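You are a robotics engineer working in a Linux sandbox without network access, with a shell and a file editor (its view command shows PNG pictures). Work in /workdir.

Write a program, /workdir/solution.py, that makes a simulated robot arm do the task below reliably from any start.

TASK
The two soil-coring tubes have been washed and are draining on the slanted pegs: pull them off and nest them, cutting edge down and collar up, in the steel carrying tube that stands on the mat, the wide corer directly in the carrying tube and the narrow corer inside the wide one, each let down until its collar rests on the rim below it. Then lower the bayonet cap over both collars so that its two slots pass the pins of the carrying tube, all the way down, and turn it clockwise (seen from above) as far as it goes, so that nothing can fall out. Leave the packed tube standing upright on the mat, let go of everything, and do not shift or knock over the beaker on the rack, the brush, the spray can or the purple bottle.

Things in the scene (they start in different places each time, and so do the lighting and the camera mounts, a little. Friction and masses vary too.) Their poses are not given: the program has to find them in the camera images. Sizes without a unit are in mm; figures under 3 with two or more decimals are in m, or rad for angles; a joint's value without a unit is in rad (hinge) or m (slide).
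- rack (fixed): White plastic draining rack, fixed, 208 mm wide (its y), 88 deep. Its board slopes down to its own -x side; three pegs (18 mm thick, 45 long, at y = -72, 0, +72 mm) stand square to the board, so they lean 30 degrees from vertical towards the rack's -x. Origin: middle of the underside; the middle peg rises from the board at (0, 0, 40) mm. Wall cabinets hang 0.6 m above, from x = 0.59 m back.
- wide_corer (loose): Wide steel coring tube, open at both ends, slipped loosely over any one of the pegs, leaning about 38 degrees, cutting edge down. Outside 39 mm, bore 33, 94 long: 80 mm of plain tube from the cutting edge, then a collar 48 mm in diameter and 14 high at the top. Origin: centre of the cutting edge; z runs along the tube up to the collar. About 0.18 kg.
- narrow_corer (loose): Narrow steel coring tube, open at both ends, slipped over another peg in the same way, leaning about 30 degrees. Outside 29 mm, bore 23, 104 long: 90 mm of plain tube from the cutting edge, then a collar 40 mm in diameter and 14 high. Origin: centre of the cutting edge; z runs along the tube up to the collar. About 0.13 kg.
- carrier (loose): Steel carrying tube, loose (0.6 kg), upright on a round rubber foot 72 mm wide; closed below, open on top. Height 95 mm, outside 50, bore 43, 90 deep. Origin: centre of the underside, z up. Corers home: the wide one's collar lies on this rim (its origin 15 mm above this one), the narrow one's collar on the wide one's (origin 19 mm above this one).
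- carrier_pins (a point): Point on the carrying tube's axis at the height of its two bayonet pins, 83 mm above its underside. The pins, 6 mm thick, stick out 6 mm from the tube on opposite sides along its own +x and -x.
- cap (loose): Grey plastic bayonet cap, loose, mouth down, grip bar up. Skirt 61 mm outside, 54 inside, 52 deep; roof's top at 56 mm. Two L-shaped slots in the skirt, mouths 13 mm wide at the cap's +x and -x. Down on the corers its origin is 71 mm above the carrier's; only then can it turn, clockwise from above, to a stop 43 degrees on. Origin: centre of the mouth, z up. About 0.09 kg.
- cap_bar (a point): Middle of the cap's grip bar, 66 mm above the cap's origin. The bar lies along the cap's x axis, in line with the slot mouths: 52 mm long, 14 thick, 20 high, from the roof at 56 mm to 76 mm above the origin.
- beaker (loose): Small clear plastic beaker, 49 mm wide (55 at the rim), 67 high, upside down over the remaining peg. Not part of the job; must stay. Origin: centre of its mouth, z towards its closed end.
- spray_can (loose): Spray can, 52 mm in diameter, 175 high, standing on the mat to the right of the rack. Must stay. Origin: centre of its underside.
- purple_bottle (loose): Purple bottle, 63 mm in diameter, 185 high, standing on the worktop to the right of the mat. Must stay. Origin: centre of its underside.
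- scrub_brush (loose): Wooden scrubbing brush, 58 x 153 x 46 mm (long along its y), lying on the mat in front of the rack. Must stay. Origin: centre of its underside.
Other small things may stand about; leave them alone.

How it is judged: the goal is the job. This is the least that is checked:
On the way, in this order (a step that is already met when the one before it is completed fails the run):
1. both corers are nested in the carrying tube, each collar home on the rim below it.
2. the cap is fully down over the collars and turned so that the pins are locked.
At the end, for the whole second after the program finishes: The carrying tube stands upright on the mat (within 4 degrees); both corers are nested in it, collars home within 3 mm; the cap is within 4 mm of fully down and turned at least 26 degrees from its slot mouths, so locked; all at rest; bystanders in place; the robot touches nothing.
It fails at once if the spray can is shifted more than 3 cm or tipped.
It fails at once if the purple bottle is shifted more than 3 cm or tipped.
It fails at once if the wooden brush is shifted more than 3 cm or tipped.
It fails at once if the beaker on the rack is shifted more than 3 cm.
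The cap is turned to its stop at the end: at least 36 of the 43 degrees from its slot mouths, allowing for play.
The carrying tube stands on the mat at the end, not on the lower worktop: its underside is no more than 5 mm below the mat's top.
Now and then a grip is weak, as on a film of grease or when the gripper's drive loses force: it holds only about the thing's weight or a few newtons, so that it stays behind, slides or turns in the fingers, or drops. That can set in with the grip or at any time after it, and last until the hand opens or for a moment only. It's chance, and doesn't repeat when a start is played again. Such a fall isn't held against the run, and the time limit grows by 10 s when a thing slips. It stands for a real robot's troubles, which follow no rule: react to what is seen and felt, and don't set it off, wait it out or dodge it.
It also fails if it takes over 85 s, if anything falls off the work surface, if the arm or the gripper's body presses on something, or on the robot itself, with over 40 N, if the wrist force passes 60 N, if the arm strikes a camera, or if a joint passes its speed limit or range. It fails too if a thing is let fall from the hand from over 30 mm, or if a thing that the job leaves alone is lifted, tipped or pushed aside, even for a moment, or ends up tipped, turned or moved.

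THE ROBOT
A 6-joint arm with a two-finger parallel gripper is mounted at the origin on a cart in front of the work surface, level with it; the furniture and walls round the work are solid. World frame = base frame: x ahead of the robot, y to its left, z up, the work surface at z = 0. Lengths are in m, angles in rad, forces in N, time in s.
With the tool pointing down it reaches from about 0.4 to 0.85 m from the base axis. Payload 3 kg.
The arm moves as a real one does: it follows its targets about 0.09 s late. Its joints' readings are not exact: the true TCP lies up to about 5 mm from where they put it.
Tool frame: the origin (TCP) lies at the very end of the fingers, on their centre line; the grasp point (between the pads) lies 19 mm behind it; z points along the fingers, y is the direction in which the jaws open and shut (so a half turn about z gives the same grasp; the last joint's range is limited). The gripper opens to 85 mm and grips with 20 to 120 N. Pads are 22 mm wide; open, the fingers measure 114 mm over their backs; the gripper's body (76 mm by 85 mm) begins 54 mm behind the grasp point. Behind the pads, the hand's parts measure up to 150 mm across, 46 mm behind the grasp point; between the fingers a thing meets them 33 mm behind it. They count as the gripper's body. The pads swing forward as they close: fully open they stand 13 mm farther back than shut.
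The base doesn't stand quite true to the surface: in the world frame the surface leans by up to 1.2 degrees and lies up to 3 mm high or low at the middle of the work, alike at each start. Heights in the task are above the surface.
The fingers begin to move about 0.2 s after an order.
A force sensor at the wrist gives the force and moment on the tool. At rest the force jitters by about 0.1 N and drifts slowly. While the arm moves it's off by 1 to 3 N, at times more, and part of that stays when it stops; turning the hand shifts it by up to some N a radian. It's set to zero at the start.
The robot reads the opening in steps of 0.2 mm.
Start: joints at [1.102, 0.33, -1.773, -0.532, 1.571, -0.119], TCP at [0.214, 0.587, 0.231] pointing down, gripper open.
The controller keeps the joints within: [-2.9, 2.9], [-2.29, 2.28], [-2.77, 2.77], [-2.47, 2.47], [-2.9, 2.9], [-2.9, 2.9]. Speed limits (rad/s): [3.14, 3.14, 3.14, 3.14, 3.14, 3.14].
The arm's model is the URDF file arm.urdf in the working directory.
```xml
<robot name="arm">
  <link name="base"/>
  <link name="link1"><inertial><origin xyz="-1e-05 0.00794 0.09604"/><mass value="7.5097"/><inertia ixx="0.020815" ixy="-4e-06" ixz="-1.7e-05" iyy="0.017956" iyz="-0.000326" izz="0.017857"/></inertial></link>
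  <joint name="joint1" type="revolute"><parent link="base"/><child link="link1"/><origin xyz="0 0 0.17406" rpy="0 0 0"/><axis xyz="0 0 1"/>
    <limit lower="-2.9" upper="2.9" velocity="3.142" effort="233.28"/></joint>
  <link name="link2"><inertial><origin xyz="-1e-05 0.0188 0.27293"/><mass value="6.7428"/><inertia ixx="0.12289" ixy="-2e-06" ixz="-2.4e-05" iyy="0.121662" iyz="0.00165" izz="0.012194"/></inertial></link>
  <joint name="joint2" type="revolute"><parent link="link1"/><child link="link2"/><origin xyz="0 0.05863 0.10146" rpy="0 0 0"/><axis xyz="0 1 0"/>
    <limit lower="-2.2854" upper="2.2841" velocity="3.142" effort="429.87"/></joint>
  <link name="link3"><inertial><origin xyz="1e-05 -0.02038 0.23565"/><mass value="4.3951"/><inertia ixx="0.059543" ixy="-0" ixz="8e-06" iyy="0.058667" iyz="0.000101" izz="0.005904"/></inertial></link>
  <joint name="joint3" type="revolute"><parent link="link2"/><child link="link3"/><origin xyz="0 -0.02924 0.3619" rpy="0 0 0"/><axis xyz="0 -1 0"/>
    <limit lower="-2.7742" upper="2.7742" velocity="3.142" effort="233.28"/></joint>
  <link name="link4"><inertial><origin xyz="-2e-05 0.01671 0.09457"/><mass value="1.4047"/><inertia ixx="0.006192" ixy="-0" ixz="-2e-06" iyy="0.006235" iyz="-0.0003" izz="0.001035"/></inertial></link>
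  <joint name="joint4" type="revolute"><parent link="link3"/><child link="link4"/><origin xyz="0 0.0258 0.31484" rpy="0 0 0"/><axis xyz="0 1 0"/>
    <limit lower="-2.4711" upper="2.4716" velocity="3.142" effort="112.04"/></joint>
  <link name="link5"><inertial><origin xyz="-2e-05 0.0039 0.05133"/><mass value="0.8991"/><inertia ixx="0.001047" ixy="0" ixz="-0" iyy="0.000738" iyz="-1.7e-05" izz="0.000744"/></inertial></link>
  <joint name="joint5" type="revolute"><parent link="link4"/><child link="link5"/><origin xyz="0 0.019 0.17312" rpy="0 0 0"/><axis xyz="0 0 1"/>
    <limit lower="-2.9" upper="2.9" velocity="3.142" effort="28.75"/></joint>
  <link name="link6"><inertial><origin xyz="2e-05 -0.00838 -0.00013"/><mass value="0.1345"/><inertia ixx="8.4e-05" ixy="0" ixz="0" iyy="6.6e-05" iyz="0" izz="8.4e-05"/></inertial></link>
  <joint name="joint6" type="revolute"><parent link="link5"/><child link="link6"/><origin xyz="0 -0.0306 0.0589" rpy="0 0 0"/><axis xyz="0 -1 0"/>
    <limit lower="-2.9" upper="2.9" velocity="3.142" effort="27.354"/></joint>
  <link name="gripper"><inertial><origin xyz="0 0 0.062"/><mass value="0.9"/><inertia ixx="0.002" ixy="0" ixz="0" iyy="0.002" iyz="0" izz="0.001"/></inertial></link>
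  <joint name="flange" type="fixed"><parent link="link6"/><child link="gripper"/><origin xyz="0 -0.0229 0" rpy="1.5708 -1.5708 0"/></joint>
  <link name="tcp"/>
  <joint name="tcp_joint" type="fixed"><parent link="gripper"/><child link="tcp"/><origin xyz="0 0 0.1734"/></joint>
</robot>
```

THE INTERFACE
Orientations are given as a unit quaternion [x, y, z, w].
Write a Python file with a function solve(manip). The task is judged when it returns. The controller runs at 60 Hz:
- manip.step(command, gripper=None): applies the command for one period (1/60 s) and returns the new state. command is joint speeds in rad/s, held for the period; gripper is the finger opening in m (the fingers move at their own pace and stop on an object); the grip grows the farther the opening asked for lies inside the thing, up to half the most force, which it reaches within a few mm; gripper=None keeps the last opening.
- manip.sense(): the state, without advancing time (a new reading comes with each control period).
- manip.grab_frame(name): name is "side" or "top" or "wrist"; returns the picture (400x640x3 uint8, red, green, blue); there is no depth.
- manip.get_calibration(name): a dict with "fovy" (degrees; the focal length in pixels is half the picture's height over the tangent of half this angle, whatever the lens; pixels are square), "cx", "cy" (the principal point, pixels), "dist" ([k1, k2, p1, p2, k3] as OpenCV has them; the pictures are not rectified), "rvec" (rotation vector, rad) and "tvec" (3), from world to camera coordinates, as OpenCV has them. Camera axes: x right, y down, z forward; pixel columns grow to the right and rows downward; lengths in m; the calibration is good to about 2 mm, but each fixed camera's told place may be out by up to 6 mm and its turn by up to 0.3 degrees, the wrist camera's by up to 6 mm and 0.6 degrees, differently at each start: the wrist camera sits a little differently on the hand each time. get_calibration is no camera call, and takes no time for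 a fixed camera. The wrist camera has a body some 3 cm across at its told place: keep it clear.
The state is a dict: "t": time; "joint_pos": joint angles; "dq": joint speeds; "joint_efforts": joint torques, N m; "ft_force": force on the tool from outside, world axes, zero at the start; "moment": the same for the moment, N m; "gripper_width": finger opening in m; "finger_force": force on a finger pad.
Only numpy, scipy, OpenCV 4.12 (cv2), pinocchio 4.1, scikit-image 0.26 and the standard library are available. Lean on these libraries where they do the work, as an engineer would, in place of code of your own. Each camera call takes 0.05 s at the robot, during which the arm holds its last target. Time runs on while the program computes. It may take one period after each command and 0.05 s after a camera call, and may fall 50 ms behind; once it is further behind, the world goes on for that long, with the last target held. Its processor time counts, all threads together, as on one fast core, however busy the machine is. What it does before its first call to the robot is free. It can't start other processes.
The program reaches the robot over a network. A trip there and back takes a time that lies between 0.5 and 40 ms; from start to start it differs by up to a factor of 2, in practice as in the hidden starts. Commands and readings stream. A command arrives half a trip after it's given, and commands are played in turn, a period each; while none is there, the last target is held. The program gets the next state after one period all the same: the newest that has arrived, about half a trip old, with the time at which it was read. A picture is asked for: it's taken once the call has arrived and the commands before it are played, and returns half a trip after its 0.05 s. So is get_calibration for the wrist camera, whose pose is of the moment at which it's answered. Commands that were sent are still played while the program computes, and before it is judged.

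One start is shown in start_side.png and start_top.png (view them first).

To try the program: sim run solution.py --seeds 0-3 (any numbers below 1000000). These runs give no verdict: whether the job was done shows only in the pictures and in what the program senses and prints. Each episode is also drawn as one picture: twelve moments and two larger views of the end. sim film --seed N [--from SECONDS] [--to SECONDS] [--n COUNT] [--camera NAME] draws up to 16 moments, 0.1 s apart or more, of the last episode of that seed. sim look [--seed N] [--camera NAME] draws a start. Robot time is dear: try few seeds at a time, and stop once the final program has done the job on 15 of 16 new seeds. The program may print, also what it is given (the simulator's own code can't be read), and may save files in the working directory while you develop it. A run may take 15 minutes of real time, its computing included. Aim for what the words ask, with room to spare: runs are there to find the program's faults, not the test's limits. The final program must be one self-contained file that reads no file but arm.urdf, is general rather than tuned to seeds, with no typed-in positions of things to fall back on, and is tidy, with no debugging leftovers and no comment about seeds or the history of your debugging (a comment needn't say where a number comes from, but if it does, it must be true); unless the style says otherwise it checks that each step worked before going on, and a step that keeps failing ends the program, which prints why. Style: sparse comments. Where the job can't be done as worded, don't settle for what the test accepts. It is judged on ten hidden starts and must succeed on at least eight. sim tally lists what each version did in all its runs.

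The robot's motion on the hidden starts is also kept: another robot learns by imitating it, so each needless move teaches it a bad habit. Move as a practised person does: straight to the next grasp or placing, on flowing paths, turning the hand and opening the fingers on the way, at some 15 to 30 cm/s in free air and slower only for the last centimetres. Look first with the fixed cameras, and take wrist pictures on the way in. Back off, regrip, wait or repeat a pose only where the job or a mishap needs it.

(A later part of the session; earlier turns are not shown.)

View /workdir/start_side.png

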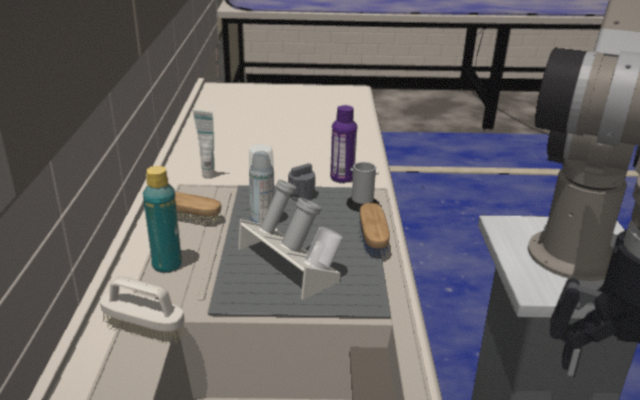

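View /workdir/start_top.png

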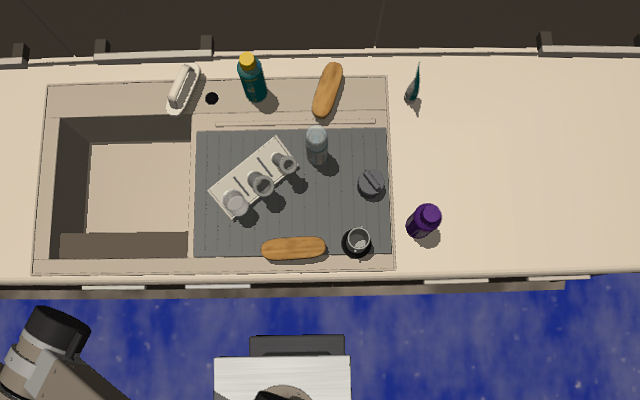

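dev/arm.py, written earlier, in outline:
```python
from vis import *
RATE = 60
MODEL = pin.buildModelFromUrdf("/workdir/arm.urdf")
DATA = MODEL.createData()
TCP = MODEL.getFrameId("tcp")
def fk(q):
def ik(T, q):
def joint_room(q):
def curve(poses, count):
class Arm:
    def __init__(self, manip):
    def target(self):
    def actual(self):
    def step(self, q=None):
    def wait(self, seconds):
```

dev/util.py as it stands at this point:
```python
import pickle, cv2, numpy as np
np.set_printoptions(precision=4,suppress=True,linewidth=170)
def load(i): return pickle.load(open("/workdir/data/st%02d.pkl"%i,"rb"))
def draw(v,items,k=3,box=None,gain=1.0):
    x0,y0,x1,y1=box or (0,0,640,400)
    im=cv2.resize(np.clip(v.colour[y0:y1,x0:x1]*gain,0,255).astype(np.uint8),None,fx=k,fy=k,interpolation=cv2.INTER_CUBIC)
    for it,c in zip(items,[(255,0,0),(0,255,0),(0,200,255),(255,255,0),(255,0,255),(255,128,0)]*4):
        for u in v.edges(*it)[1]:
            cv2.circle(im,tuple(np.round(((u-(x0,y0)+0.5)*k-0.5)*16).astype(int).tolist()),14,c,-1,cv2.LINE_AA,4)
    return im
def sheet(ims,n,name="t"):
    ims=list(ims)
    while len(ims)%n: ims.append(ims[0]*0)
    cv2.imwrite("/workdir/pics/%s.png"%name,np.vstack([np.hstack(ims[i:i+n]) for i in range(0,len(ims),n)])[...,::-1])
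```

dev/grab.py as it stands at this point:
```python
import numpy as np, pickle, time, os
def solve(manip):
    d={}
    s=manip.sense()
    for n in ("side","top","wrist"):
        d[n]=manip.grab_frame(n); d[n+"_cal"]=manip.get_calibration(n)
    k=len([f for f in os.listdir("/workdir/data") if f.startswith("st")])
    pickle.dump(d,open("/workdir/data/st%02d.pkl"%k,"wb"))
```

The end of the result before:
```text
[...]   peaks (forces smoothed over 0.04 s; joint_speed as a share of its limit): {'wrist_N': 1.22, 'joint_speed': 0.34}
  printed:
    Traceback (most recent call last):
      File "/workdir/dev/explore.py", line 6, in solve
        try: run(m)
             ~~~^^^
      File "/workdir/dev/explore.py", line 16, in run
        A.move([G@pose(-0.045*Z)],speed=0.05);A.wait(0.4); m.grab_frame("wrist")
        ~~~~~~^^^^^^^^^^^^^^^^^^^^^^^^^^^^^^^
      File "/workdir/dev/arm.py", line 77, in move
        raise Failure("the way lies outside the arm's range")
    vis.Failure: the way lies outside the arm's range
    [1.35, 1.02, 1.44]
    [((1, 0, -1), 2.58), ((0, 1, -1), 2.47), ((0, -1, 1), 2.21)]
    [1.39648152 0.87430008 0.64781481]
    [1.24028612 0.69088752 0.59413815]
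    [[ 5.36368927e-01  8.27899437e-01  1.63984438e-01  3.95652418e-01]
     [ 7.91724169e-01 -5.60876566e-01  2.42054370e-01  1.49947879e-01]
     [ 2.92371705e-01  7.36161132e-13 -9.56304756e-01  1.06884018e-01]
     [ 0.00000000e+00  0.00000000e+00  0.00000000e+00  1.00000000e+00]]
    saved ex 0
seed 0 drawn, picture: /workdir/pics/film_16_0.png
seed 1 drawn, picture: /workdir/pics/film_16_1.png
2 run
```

```bash
cd /workdir/dev; cat > a.py <<'E'
from arm import *
from util import *
D=pickle.load(open("../data/ex001.pkl","rb"))
P=[p for p in D["pics"] if p["name"]=="wrist"]
for p in P: print(p["before"]["t"],p["after"]["t"],p["after"]["gripper_width"],p["after"]["ft_force"],p["after"]["moment"])
sheet([cv2.resize(p["pic"],None,fx=1.5,fy=1.5,interpolation=cv2.INTER_CUBIC) for p in P[1:]],2)
q=np.array(D["log"][0][2]["joint_pos"]); 
for k,(c,g,s) in enumerate(D["log"]):
    q=q+c/60
    if k%15==0: print(k,s["t"],(fk(q)-fk(s["joint_pos"]))[:3,3]*1e3,s["ft_force"],s["moment"],s["gripper_width"])
E
python a.py
```

View /workdir/pics/t.png

View /workdir/pics/film_16_0.png

```text
0.15 0.225 0.085434 [ 0.1409  0.054  -0.1072] [ 0.0043 -0.0051  0.0021]
3.5917 3.675 0.061944 [ 0.4423 -0.5847 -0.4749] [-0.1233  0.1482 -0.0143]
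4.625 4.7 0.061944 [ 0.5951 -0.401   0.498 ] [-0.1203  0.1505 -0.0131]
5.85 5.9333 0.061944 [ 1.5112 -1.1652  0.3438] [-0.1505  0.1296 -0.0347]
7.1833 7.2667 0.05394 [ 0.6975 -0.1586  0.1324] [-0.0696  0.0655 -0.0161]
9.1833 9.2667 0.05394 [ 1.243  -1.2157 -0.3515] [-0.0354 -0.2712 -0.0037]
10.6667 10.75 0.029928 [ 0.8828 -0.6986  0.1671] [-0.0167 -0.0374 -0.0125]
0 0.6917 [ 0.0427 -0.0869  0.004 ] [-0.1093 -0.0285  0.0543] [ 0.0029 -0.0057  0.0004] 0.085434
15 0.9417 [  8.4239 -15.7633  -0.5185] [-0.8109  0.1696 -0.5154] [ 0.0466  0.0287 -0.0015] 0.08091
30 1.1917 [ 14.8659 -28.9497  -0.0976] [ 0.1908  0.2235 -0.1373] [ 0.0146  0.0137 -0.0044] 0.061944
45 1.4417 [ 14.9634 -30.1486  -0.4923] [ 0.2426 -1.0058 -0.2019] [-0.0248  0.017  -0.0129] 0.061944
60 1.6917 [ 13.6996 -29.2394  -0.8513] [ 0.2292 -0.359  -0.4752] [-0.042   0.0363 -0.0036] 0.061944
75 1.9417 [ 13.45   -28.9451  -1.2447] [ 1.6024 -0.1179 -0.2294] [-0.0515  0.0439 -0.003 ] 0.061944
90 2.1917 [ 13.4328 -28.7957  -1.7182] [-0.3176  0.0918 -0.0674] [-0.0665  0.054  -0.012 ] 0.061944
105 2.4417 [ 13.4832 -28.6187  -2.3379] [ 0.4885  0.8585 -0.7831] [-0.0766  0.0694 -0.0085] 0.061944
120 2.6917 [ 13.281  -28.4434  -6.8975] [-0.0083 -0.1141  0.1597] [-0.0938  0.1063 -0.006 ] 0.061944
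135 2.9417 [ 17.3081 -28.0216  -4.0834] [ 1.3     0.477  -0.1723] [-0.1059  0.1189 -0.0007] 0.061944
150 3.1917 [ 17.8402 -27.4863  -7.6799] [ 0.4835 -1.0496  1.0106] [-0.1152  0.1232 -0.0045] 0.061944
165 3.4417 [ 13.4604 -15.1354 -14.5417] [ 0.8982 -0.9028  1.4797] [-0.1462  0.1217 -0.0204] 0.061944
180 3.775 [ 2.4417  0.0357 -5.8358] [ 0.7863 -0.5974  0.9506] [-0.1091  0.1447 -0.0055] 0.061944
195 4.025 [ 1.5547  3.0181 -5.9393] [0.5177 0.1401 0.5616] [-0.1055  0.1394 -0.01  ] 0.061944
210 4.275 [ 0.3466  2.3678 -1.964 ] [ 1.0866 -0.4529  0.3764] [-0.1119  0.14   -0.0151] 0.061944
225 4.525 [-0.2624  0.5383 -0.5034] [ 0.7798 -0.2585  0.4345] [-0.1294  0.1439 -0.0102] 0.061944
240 4.85 [-0.0986 -2.3825  2.7197] [ 0.7213 -0.8378  0.0902] [-0.1236  0.1529 -0.0023] 0.061944
255 5.1 [  0.5687 -12.7406  13.063 ] [-0.1919 -0.0718 -1.0902] [-0.1134  0.1459 -0.0093] 0.061944
270 5.35 [-0.6619 -8.9678  7.5974] [ 1.467  -1.3641  1.3644] [-0.1567  0.1179 -0.0401] 0.061944
285 5.6 [-1.1001 -3.9735  1.7171] [ 1.0385 -1.2912  0.3892] [-0.1386  0.1304 -0.0285] 0.061944
300 5.85 [-0.5072 -0.9236  0.0391] [ 1.3093 -1.2997  0.1886] [-0.1429  0.1378 -0.036 ] 0.061944
315 6.1833 [-9.2897 15.9949 -1.8915] [ 1.1632 -2.0898  0.6119] [-0.1898  0.1238 -0.0473] 0.059508
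330 6.4333 [-16.2412  29.9515  -8.375 ] [ 0.2243 -1.4442  0.0005] [-0.1357  0.0901 -0.0253] 0.05394
345 6.6833 [ -4.5143   8.7892 -17.6839] [1.9534 0.2038 1.2156] [-0.0234  0.0909  0.0027] 0.05394
360 6.9333 [-2.5973  2.566  -4.6483] [ 0.8083 -0.2749  0.5213] [-0.0806  0.0922 -0.0091] 0.05394
375 7.1833 [-0.9522  0.6436 -1.5681] [ 0.657  -0.1268  0.5077] [-0.0677  0.0752 -0.0228] 0.05394
390 7.5167 [-1.6288 -3.9709 16.5828] [ 1.2512 -0.3105 -0.5574] [-0.0765  0.0624 -0.0184] 0.05394
405 7.7667 [ -8.5005 -24.72    25.2251] [0.278  0.852  0.4315] [-0.0134  0.0419  0.0001] 0.05394
420 8.0167 [-11.9775 -32.6691  10.0035] [ 0.377  -1.2348  0.0331] [-0.0287 -0.0392 -0.0104] 0.05394
435 8.2667 [-12.5617 -32.822   -1.2343] [ 1.6513 -0.7245  0.3546] [-0.0184 -0.128  -0.0089] 0.05394
450 8.5167 [ -7.6801 -20.6471 -15.6727] [ 0.2945 -0.6741  0.0753] [-0.0798 -0.2182  0.0112] 0.05394
465 8.7667 [-1.6721 -3.9381 -7.5753] [ 2.0065 -1.3186 -1.3754] [-0.0468 -0.2851  0.0043] 0.05394
480 9.0167 [-0.7682 -1.0204 -0.8725] [ 0.9322 -1.3281 -0.3413] [-0.042  -0.2643  0.0065] 0.05394
495 9.35 [ 1.8154 -0.8554 -0.0194] [ 1.1523 -1.1649 -0.4621] [-0.0242 -0.2642  0.001 ] 0.05394
510 9.6 [21.8902 -8.8206  6.2673] [ 1.6959 -1.5153  0.3186] [-0.0122 -0.2173 -0.0031] 0.039498
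525 9.85 [ 31.1896 -13.2031   1.0816] [ 0.6976 -0.9028  0.7605] [-0.0141 -0.156  -0.0111] 0.029928
540 10.1 [ 11.6307  -4.01   -11.6116] [ 2.1505 -1.0982 -0.3116] [-0.0343 -0.0865 -0.0042] 0.029928
555 10.35 [ 0.0754  1.3548 -1.9685] [ 1.0366 -1.1698 -0.7145] [-0.0201 -0.0271 -0.0107] 0.029928
570 10.6 [-0.2487  0.7233 -0.9106] [ 1.2624 -0.6781  0.2184] [-0.0124 -0.035  -0.0122] 0.029928
```

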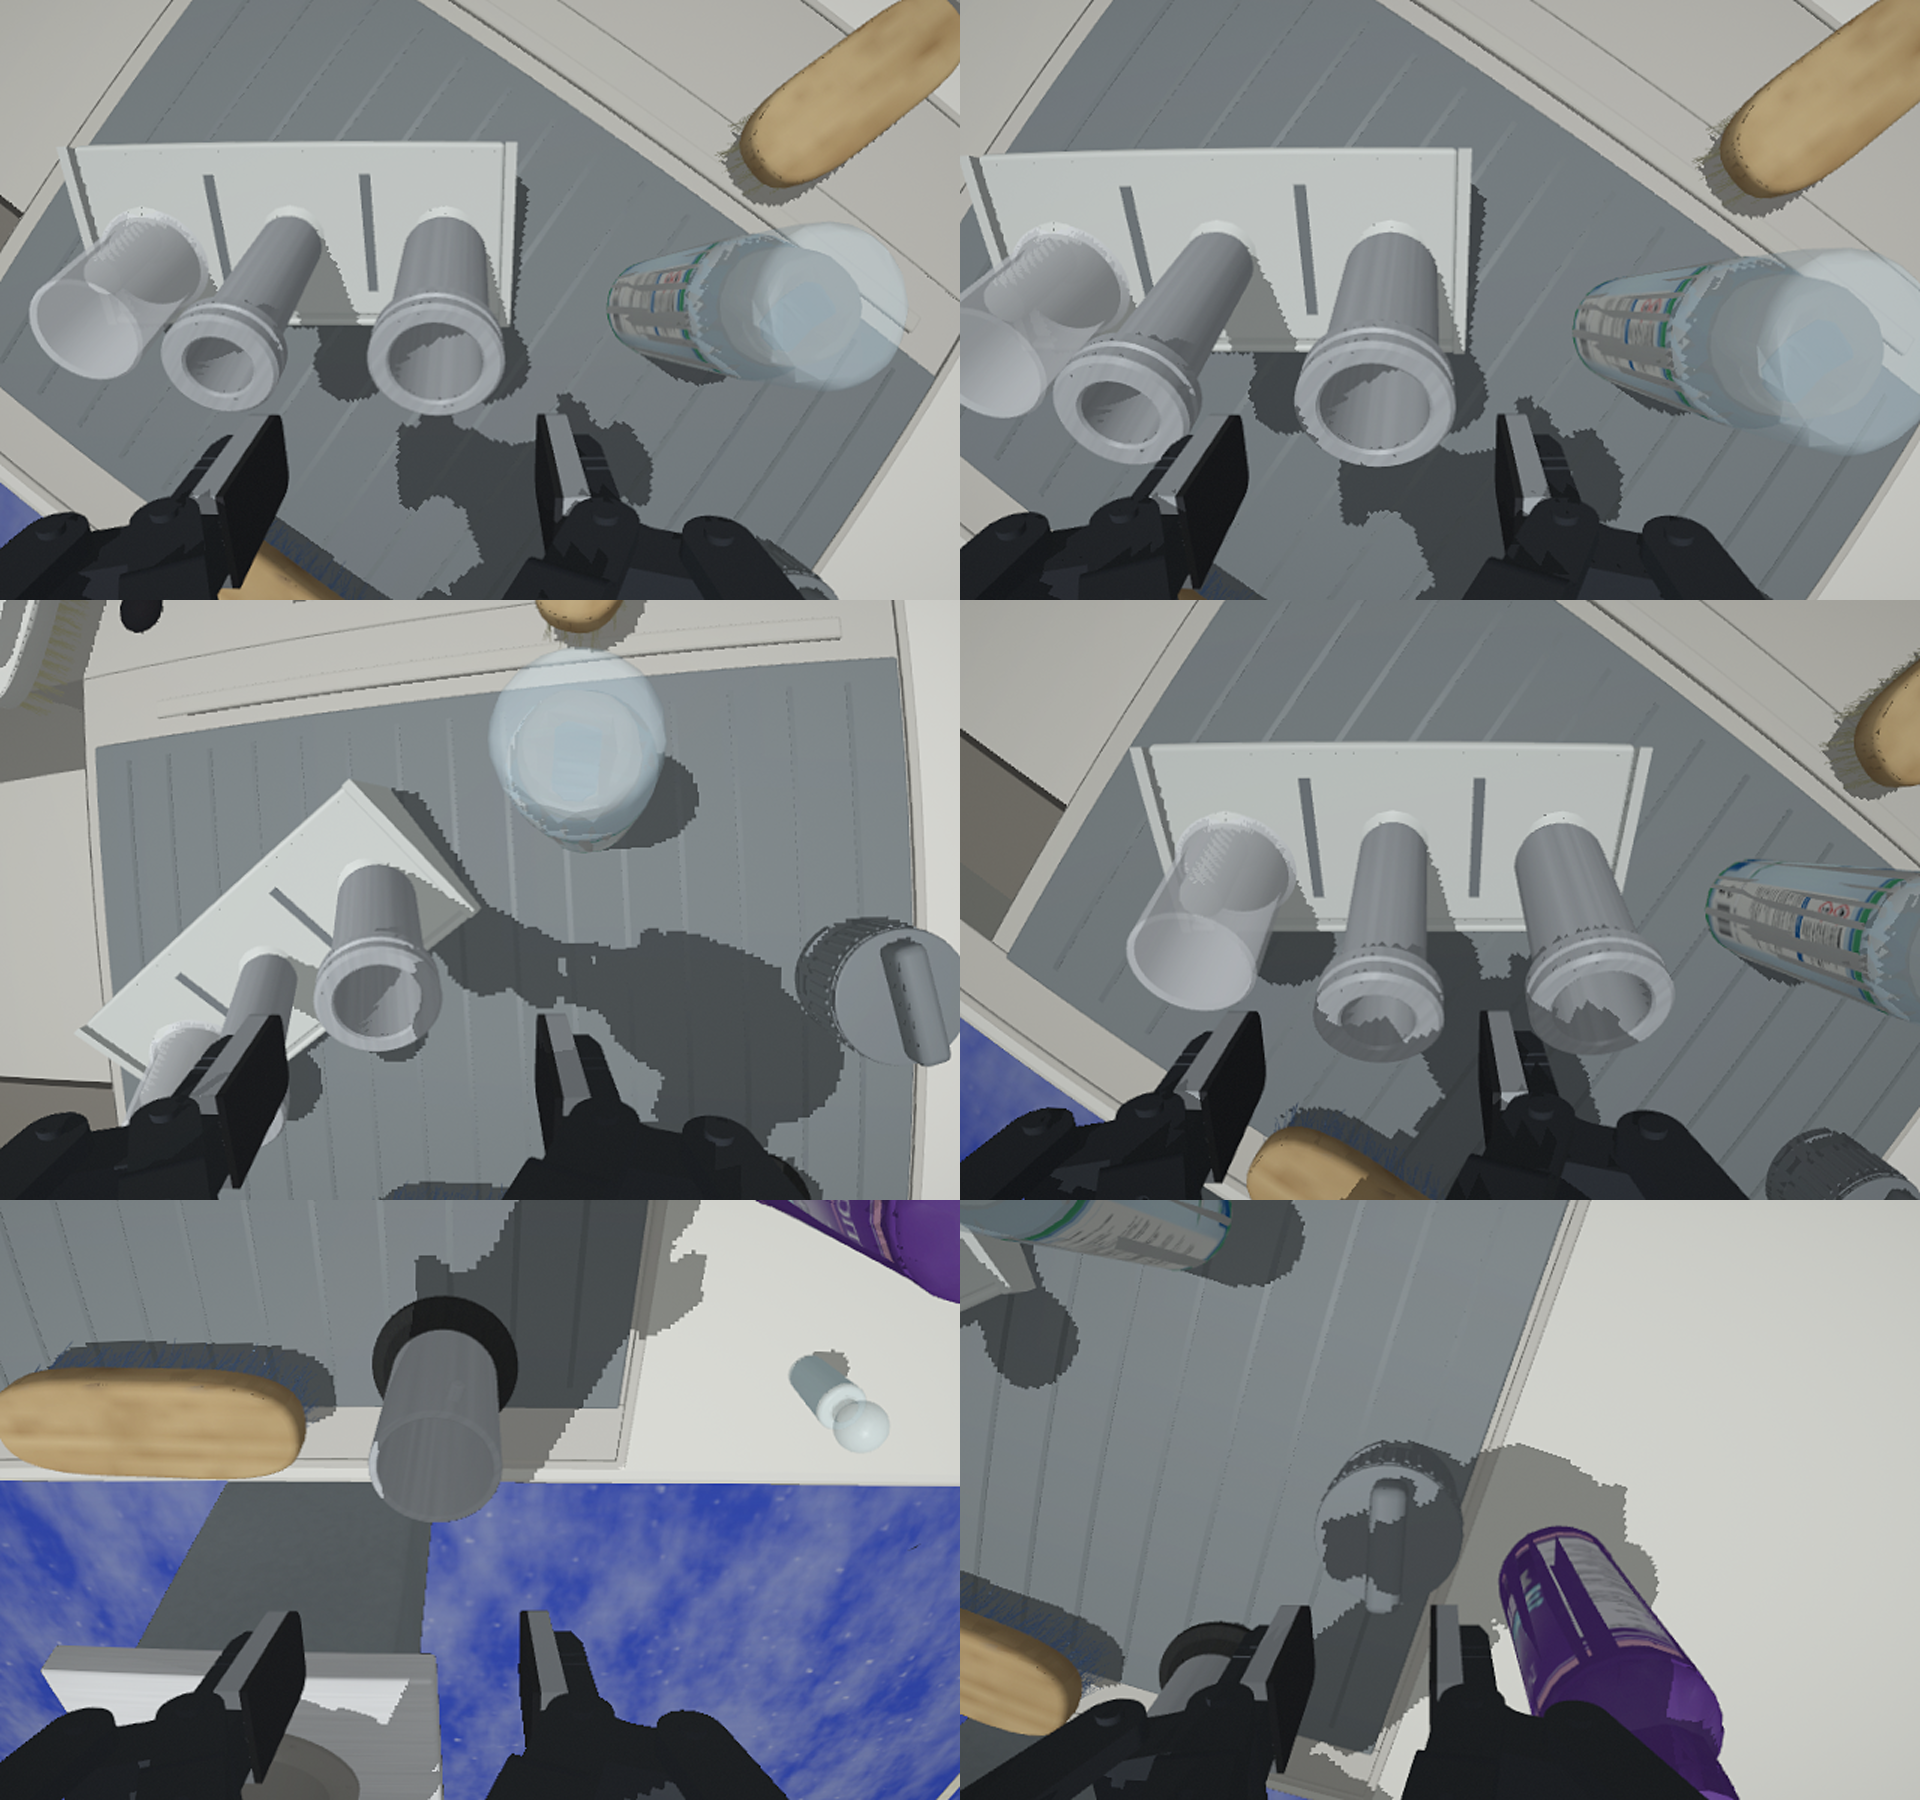

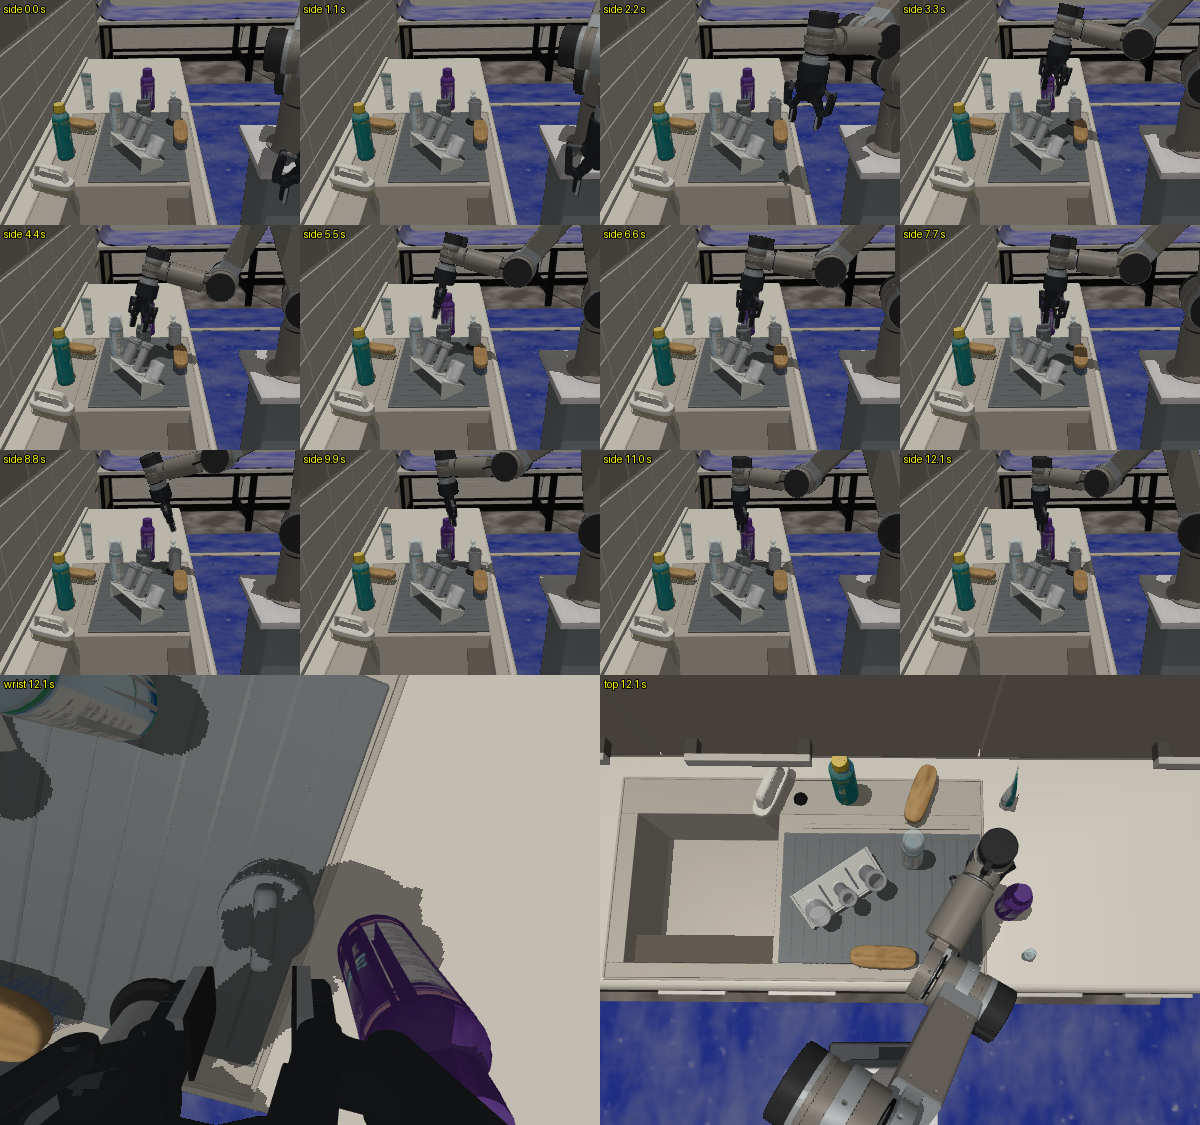

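```bash
cd /workdir/dev; cat > a.py <<'E'
from arm import *
from util import *
D=pickle.load(open("../data/ex001.pkl","rb"))
P=[p for p in D["pics"] if p["name"]=="wrist"]
def z(p,x,y,w=150,g=1):
    im=p["pic"][y:y+w,x:x+w].astype(float); lo,hi=np.percentile(im,[1,90]); im=np.clip((im-lo)/(hi-lo)*220,0,255).astype(np.uint8)
    return cv2.resize(im,(750,750),interpolation=cv2.INTER_NEAREST)
sheet([z(P[2],205,170),z(P[5],215,60),z(P[6],210,140),z(P[0],60,250)],2)
q=np.array(D["pics"][0]["before"]["joint_pos"]); 
for k,(c,g,s) in enumerate(D["log"]):
    q=q+c/60
    if 330<k<385 and k%2==0 or k>535 and k%2==0: print(k,s["t"],c,(q-s["joint_pos"])*1e3)
print(P[5]["pic"][20:24,60:66,0])
E
python a.py
```

View /workdir/pics/t.png

```text
332 6.4667 [ 0.4361  0.0663 -0.2028 -0.2026 -0.2511 -0.8681] [  65.3016  -11.985   -33.2753    0.0408  -39.8145 -126.9623]
334 6.5 [ 0.3679  0.1732 -0.1893 -0.3119 -0.2076 -0.6893] [  60.7903   -0.8088  -32.6223  -11.9499  -36.9764 -112.0526]
336 6.5333 [ 0.2971  0.2678 -0.1713 -0.4024 -0.1626 -0.5174] [ 54.4314  10.655  -31.5567 -24.7269 -33.2514 -95.0647]
338 6.5667 [ 0.2249  0.3473 -0.1538 -0.4767 -0.1191 -0.3593] [ 47.5014  21.9951 -30.0756 -40.1851 -29.0072 -77.3782]
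340 6.6 [ 0.1476  0.3663 -0.1207 -0.4737 -0.0739 -0.2066] [ 39.7923  33.7368 -27.5886 -52.3697 -24.2573 -59.632 ]
342 6.6333 [ 0.089   0.3436 -0.0876 -0.4251 -0.041  -0.1012] [ 32.0314  41.2784 -24.9098 -56.2419 -19.7411 -43.298 ]
344 6.6667 [ 0.0502  0.2896 -0.0618 -0.3497 -0.0203 -0.0384] [ 25.1435  43.7694 -21.9802 -54.7643 -15.8385 -29.7776]
346 6.7 [ 0.0264  0.2204 -0.0411 -0.2616 -0.0086 -0.0071] [ 19.6263  42.0786 -19.0572 -50.0822 -12.7448 -19.7509]
348 6.7333 [ 0.0124  0.1434 -0.0239 -0.168  -0.0029  0.004 ] [ 15.5561  37.3691 -16.3696 -43.1042 -10.5211 -13.0339]
350 6.7667 [ 0.0043  0.0621 -0.0097 -0.0722 -0.0007  0.0036] [ 12.7382  30.6638 -14.0388 -34.5043  -9.0481  -8.9802]
352 6.8 [0. 0. 0. 0. 0. 0.] [ 10.8006  22.9589 -11.9893 -25.0343  -7.961   -6.7043]
354 6.8333 [0. 0. 0. 0. 0. 0.] [  9.2948  16.5129 -10.0188 -17.0044  -6.6131  -5.0228]
356 6.8667 [0. 0. 0. 0. 0. 0.] [  8.0772  11.9975  -8.3254 -11.5315  -5.4137  -3.8666]
358 6.9 [0. 0. 0. 0. 0. 0.] [ 7.031   9.0786 -6.9767 -8.2398 -4.5439 -3.1592]
360 6.9333 [0. 0. 0. 0. 0. 0.] [ 6.0912  7.1707 -5.9051 -6.2283 -3.8888 -2.642 ]
362 6.9667 [0. 0. 0. 0. 0. 0.] [ 5.2418  5.8599 -5.0392 -4.884  -3.3391 -2.2227]
364 7.0 [0. 0. 0. 0. 0. 0.] [ 4.4737  4.9045 -4.3206 -3.9169 -2.8723 -1.8974]
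366 7.0333 [0. 0. 0. 0. 0. 0.] [ 3.7772  4.1502 -3.7185 -3.187  -2.4751 -1.6271]
368 7.0667 [0. 0. 0. 0. 0. 0.] [ 3.1589  3.5434 -3.2057 -2.6203 -2.1327 -1.405 ]
370 7.1 [0. 0. 0. 0. 0. 0.] [ 2.6231  3.0334 -2.7698 -2.1674 -1.8378 -1.2146]
372 7.1333 [0. 0. 0. 0. 0. 0.] [ 2.1578  2.6019 -2.3998 -1.7969 -1.5913 -1.0536]
374 7.1667 [0. 0. 0. 0. 0. 0.] [ 1.7649  2.2399 -2.0868 -1.4888 -1.371  -0.9103]
376 7.2833 [-0.0014 -0.0209  0.0032  0.0243  0.0002 -0.0014] [ 0.814   1.0226 -1.2699 -0.3254 -0.8152 -0.5802]
378 7.3167 [-0.0071 -0.1044  0.0165  0.122   0.0008 -0.0068] [ 0.461  -1.9221 -0.6863  3.0694 -0.6841 -0.6885]
380 7.35 [-0.0136 -0.1882  0.0307  0.2219  0.0008 -0.0116] [-0.0497 -7.5213  0.3161  9.6508 -0.5627 -0.9636]
382 7.3833 [-0.0214 -0.2721  0.0467  0.3257 -0.0003 -0.0154] [ -0.7264 -15.8939   1.7329  19.6367  -0.4933  -1.3175]
384 7.4167 [-0.0313 -0.3561  0.0653  0.4352 -0.003  -0.0177] [ -1.6718 -26.9874   3.763   33.1739  -0.503   -1.6547]
536 10.0333 [-0.0375  0.4654 -0.0737 -0.7072  0.1352 -0.2303] [ -6.7798  60.1078   7.1447 -91.717   30.6253 -47.596 ]
538 10.0667 [-0.0233  0.3858 -0.0941 -0.5833  0.0845 -0.1423] [ -5.1914  55.2153   3.1548 -83.1687  25.3591 -37.492 ]
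540 10.1 [-0.0131  0.3074 -0.098  -0.4633  0.0476 -0.0797] [ -3.675   48.5887  -0.1199 -72.642   20.2074 -28.0667]
542 10.1333 [-0.0066  0.2363 -0.09   -0.3552  0.0239 -0.0399] [ -2.3688  41.0318  -3.2012 -61.0856  15.7327 -20.1398]
544 10.1667 [-0.0028  0.173  -0.0742 -0.2596  0.0102 -0.017 ] [ -1.3511  33.3323  -5.8177 -49.3977  12.2482 -14.0862]
546 10.2 [-0.0009  0.1159 -0.0537 -0.1736  0.0033 -0.0055] [ -0.6325  25.9452  -7.7907 -38.2522   9.763   -9.8145]
548 10.2333 [-0.0002  0.063  -0.0306 -0.0943  0.0006 -0.0009] [ -0.1557  19.1097  -7.992  -27.6906   8.1204  -7.0113]
550 10.2667 [-0.      0.0125 -0.0062 -0.0187  0.     -0.    ] [  0.1124  12.6702  -6.4471 -18.0699   7.1118  -5.2931]
552 10.3 [0. 0. 0. 0. 0. 0.] [  0.2468   7.3933  -4.5228 -10.4011   6.1256  -4.0553]
554 10.3333 [0. 0. 0. 0. 0. 0.] [ 0.2858  4.0023 -3.058  -5.4848  5.0277 -3.0624]
556 10.3667 [0. 0. 0. 0. 0. 0.] [ 0.2825  2.1539 -2.1717 -2.7054  4.1622 -2.4376]
558 10.4 [0. 0. 0. 0. 0. 0.] [ 0.2838  1.2734 -1.6997 -1.2181  3.5351 -2.0288]
560 10.4333 [0. 0. 0. 0. 0. 0.] [ 0.2799  0.9079 -1.4502 -0.4221  3.0331 -1.7063]
562 10.4667 [0. 0. 0. 0. 0. 0.] [ 0.2837  0.7799 -1.2899  0.0004  2.6054 -1.4435]
564 10.5 [0. 0. 0. 0. 0. 0.] [ 0.2838  0.7504 -1.1632  0.2127  2.2416 -1.2375]
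566 10.5333 [0. 0. 0. 0. 0. 0.] [ 0.2827  0.7436 -1.0518  0.3113  1.9305 -1.0661]
568 10.5667 [0. 0. 0. 0. 0. 0.] [ 0.2813  0.7412 -0.957   0.3566  1.6686 -0.9215]
570 10.6 [0. 0. 0. 0. 0. 0.] [ 0.2859  0.7319 -0.8664  0.3747  1.4413 -0.7958]
572 10.6333 [0. 0. 0. 0. 0. 0.] [ 0.2835  0.7161 -0.7929  0.3799  1.2438 -0.6925]
574 10.6667 [0. 0. 0. 0. 0. 0.] [ 0.2806  0.6953 -0.7276  0.3789  1.0765 -0.5986]
[[120 120 120 120 120 120]
 [120 119 120 120 120 120]
 [119 120 120 120 119 120]
 [120 120 120 120 120 120]]
```

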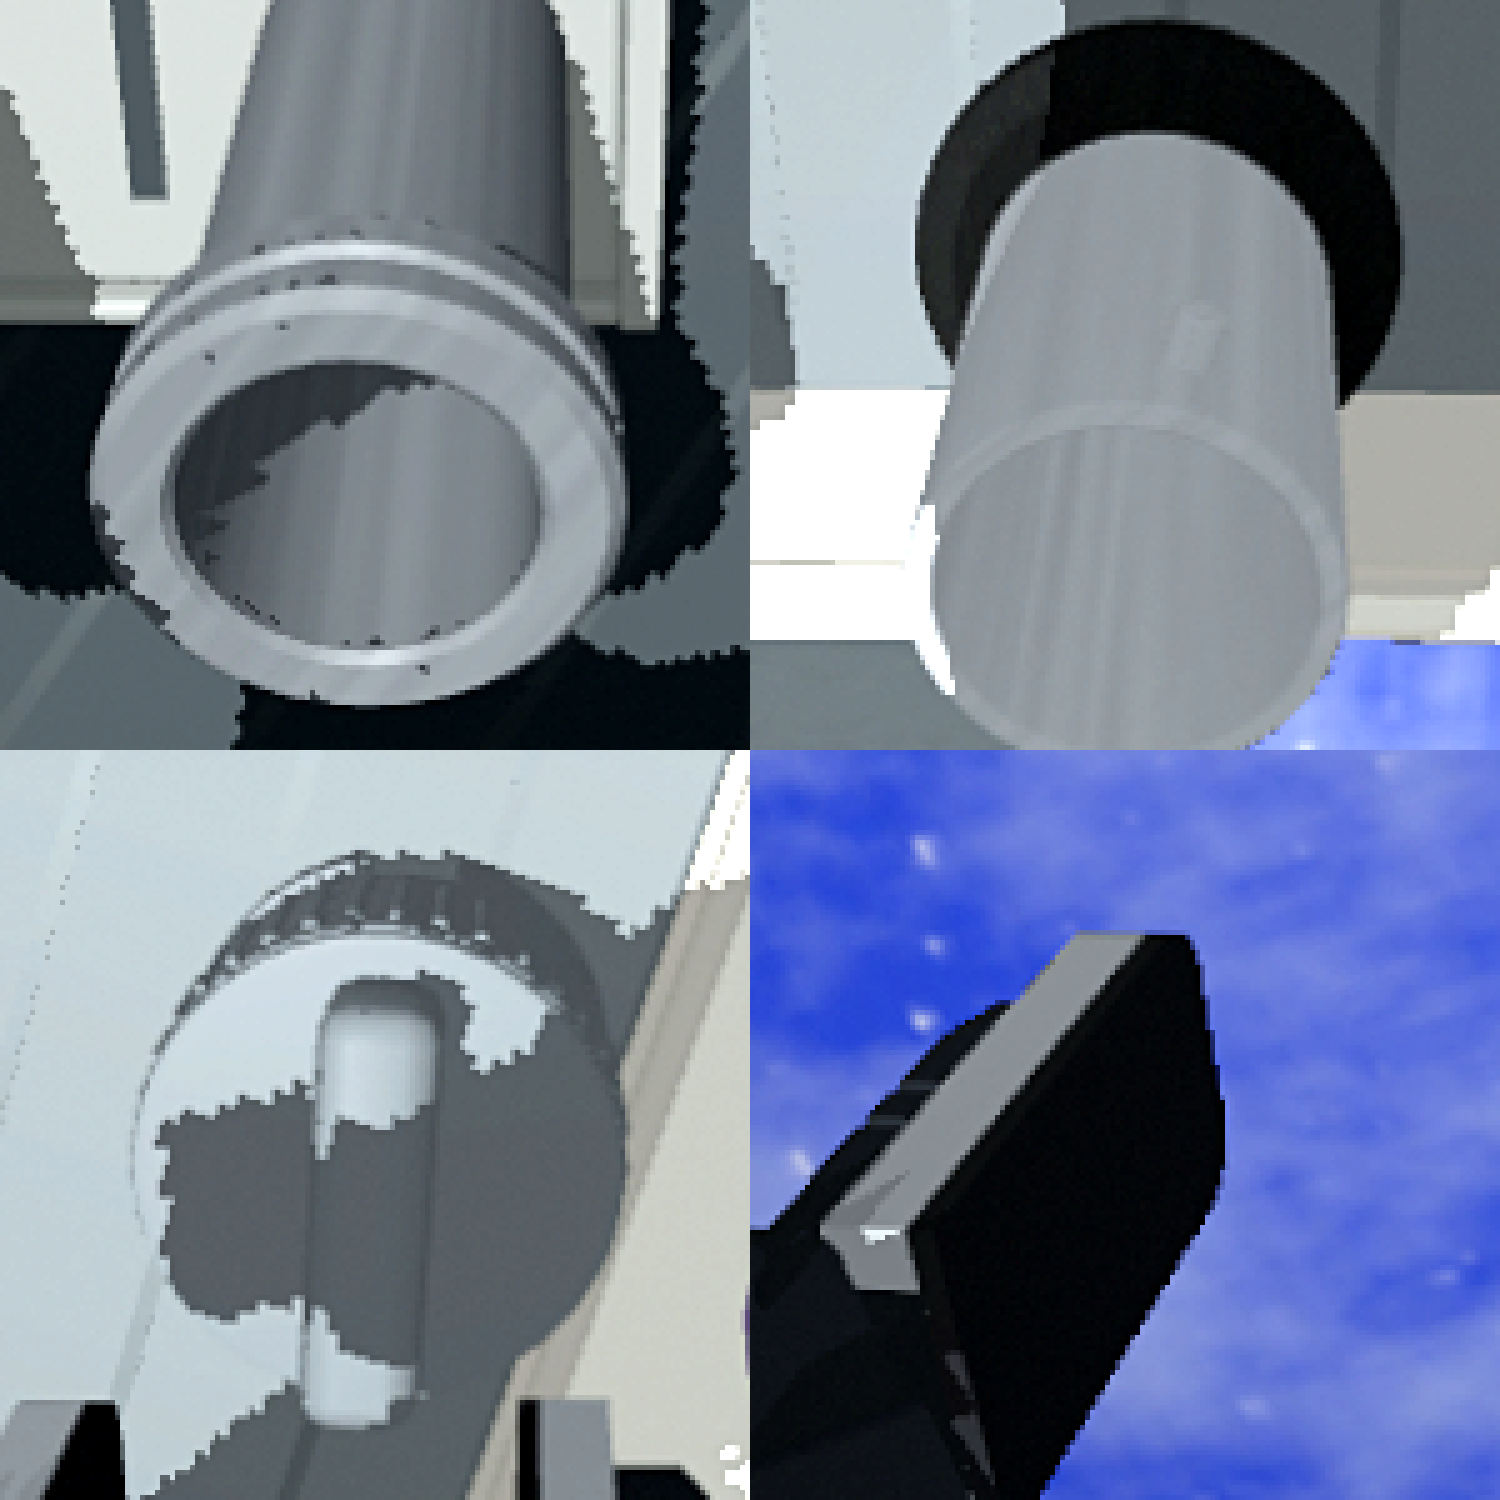

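```bash
cd /workdir; sed -i 's|k=len.*|import zlib; k=zlib.crc32(d["top_cal"]["tvec"].tobytes())|; s|st%02d|nw%d|' dev/grab.py; sim run dev/grab.py --seeds 14-39 | grep -c ": ran"; i=14; for f in data/nw*; do mv $f data/st$i.pkl; i=$((i+1)); done; ls data | wc -l; cd dev; cat > a.py <<'E'
from arm import *
from util import *
q0=load(0)["s"]["joint_pos"]
def pads(w=85.4,tip=-13):
    L=[]
    for s in (-1,1):
        y=s*w/2
        L+=list(outline((11,y,tip),(-11,y,tip),(-11,y,tip-37.5),(11,y,tip-37.5)))+[((11,y+s*7.5,tip),(11,y+s*7.5,tip-37.5)),((11,y,tip),(11,y+s*7.5,tip))]
    return Shape(lines=L)
ims=[]
for i in range(4):
    D=load(i); v=View(D["wrist"],D["wrist_cal"])
    ims.append(draw(v,[(pads(),fk(q0))],4,(30,250,490,400),1.6))
sheet(ims,1)
E
python a.py
```

View /workdir/pics/t.png

```text
26
42
```

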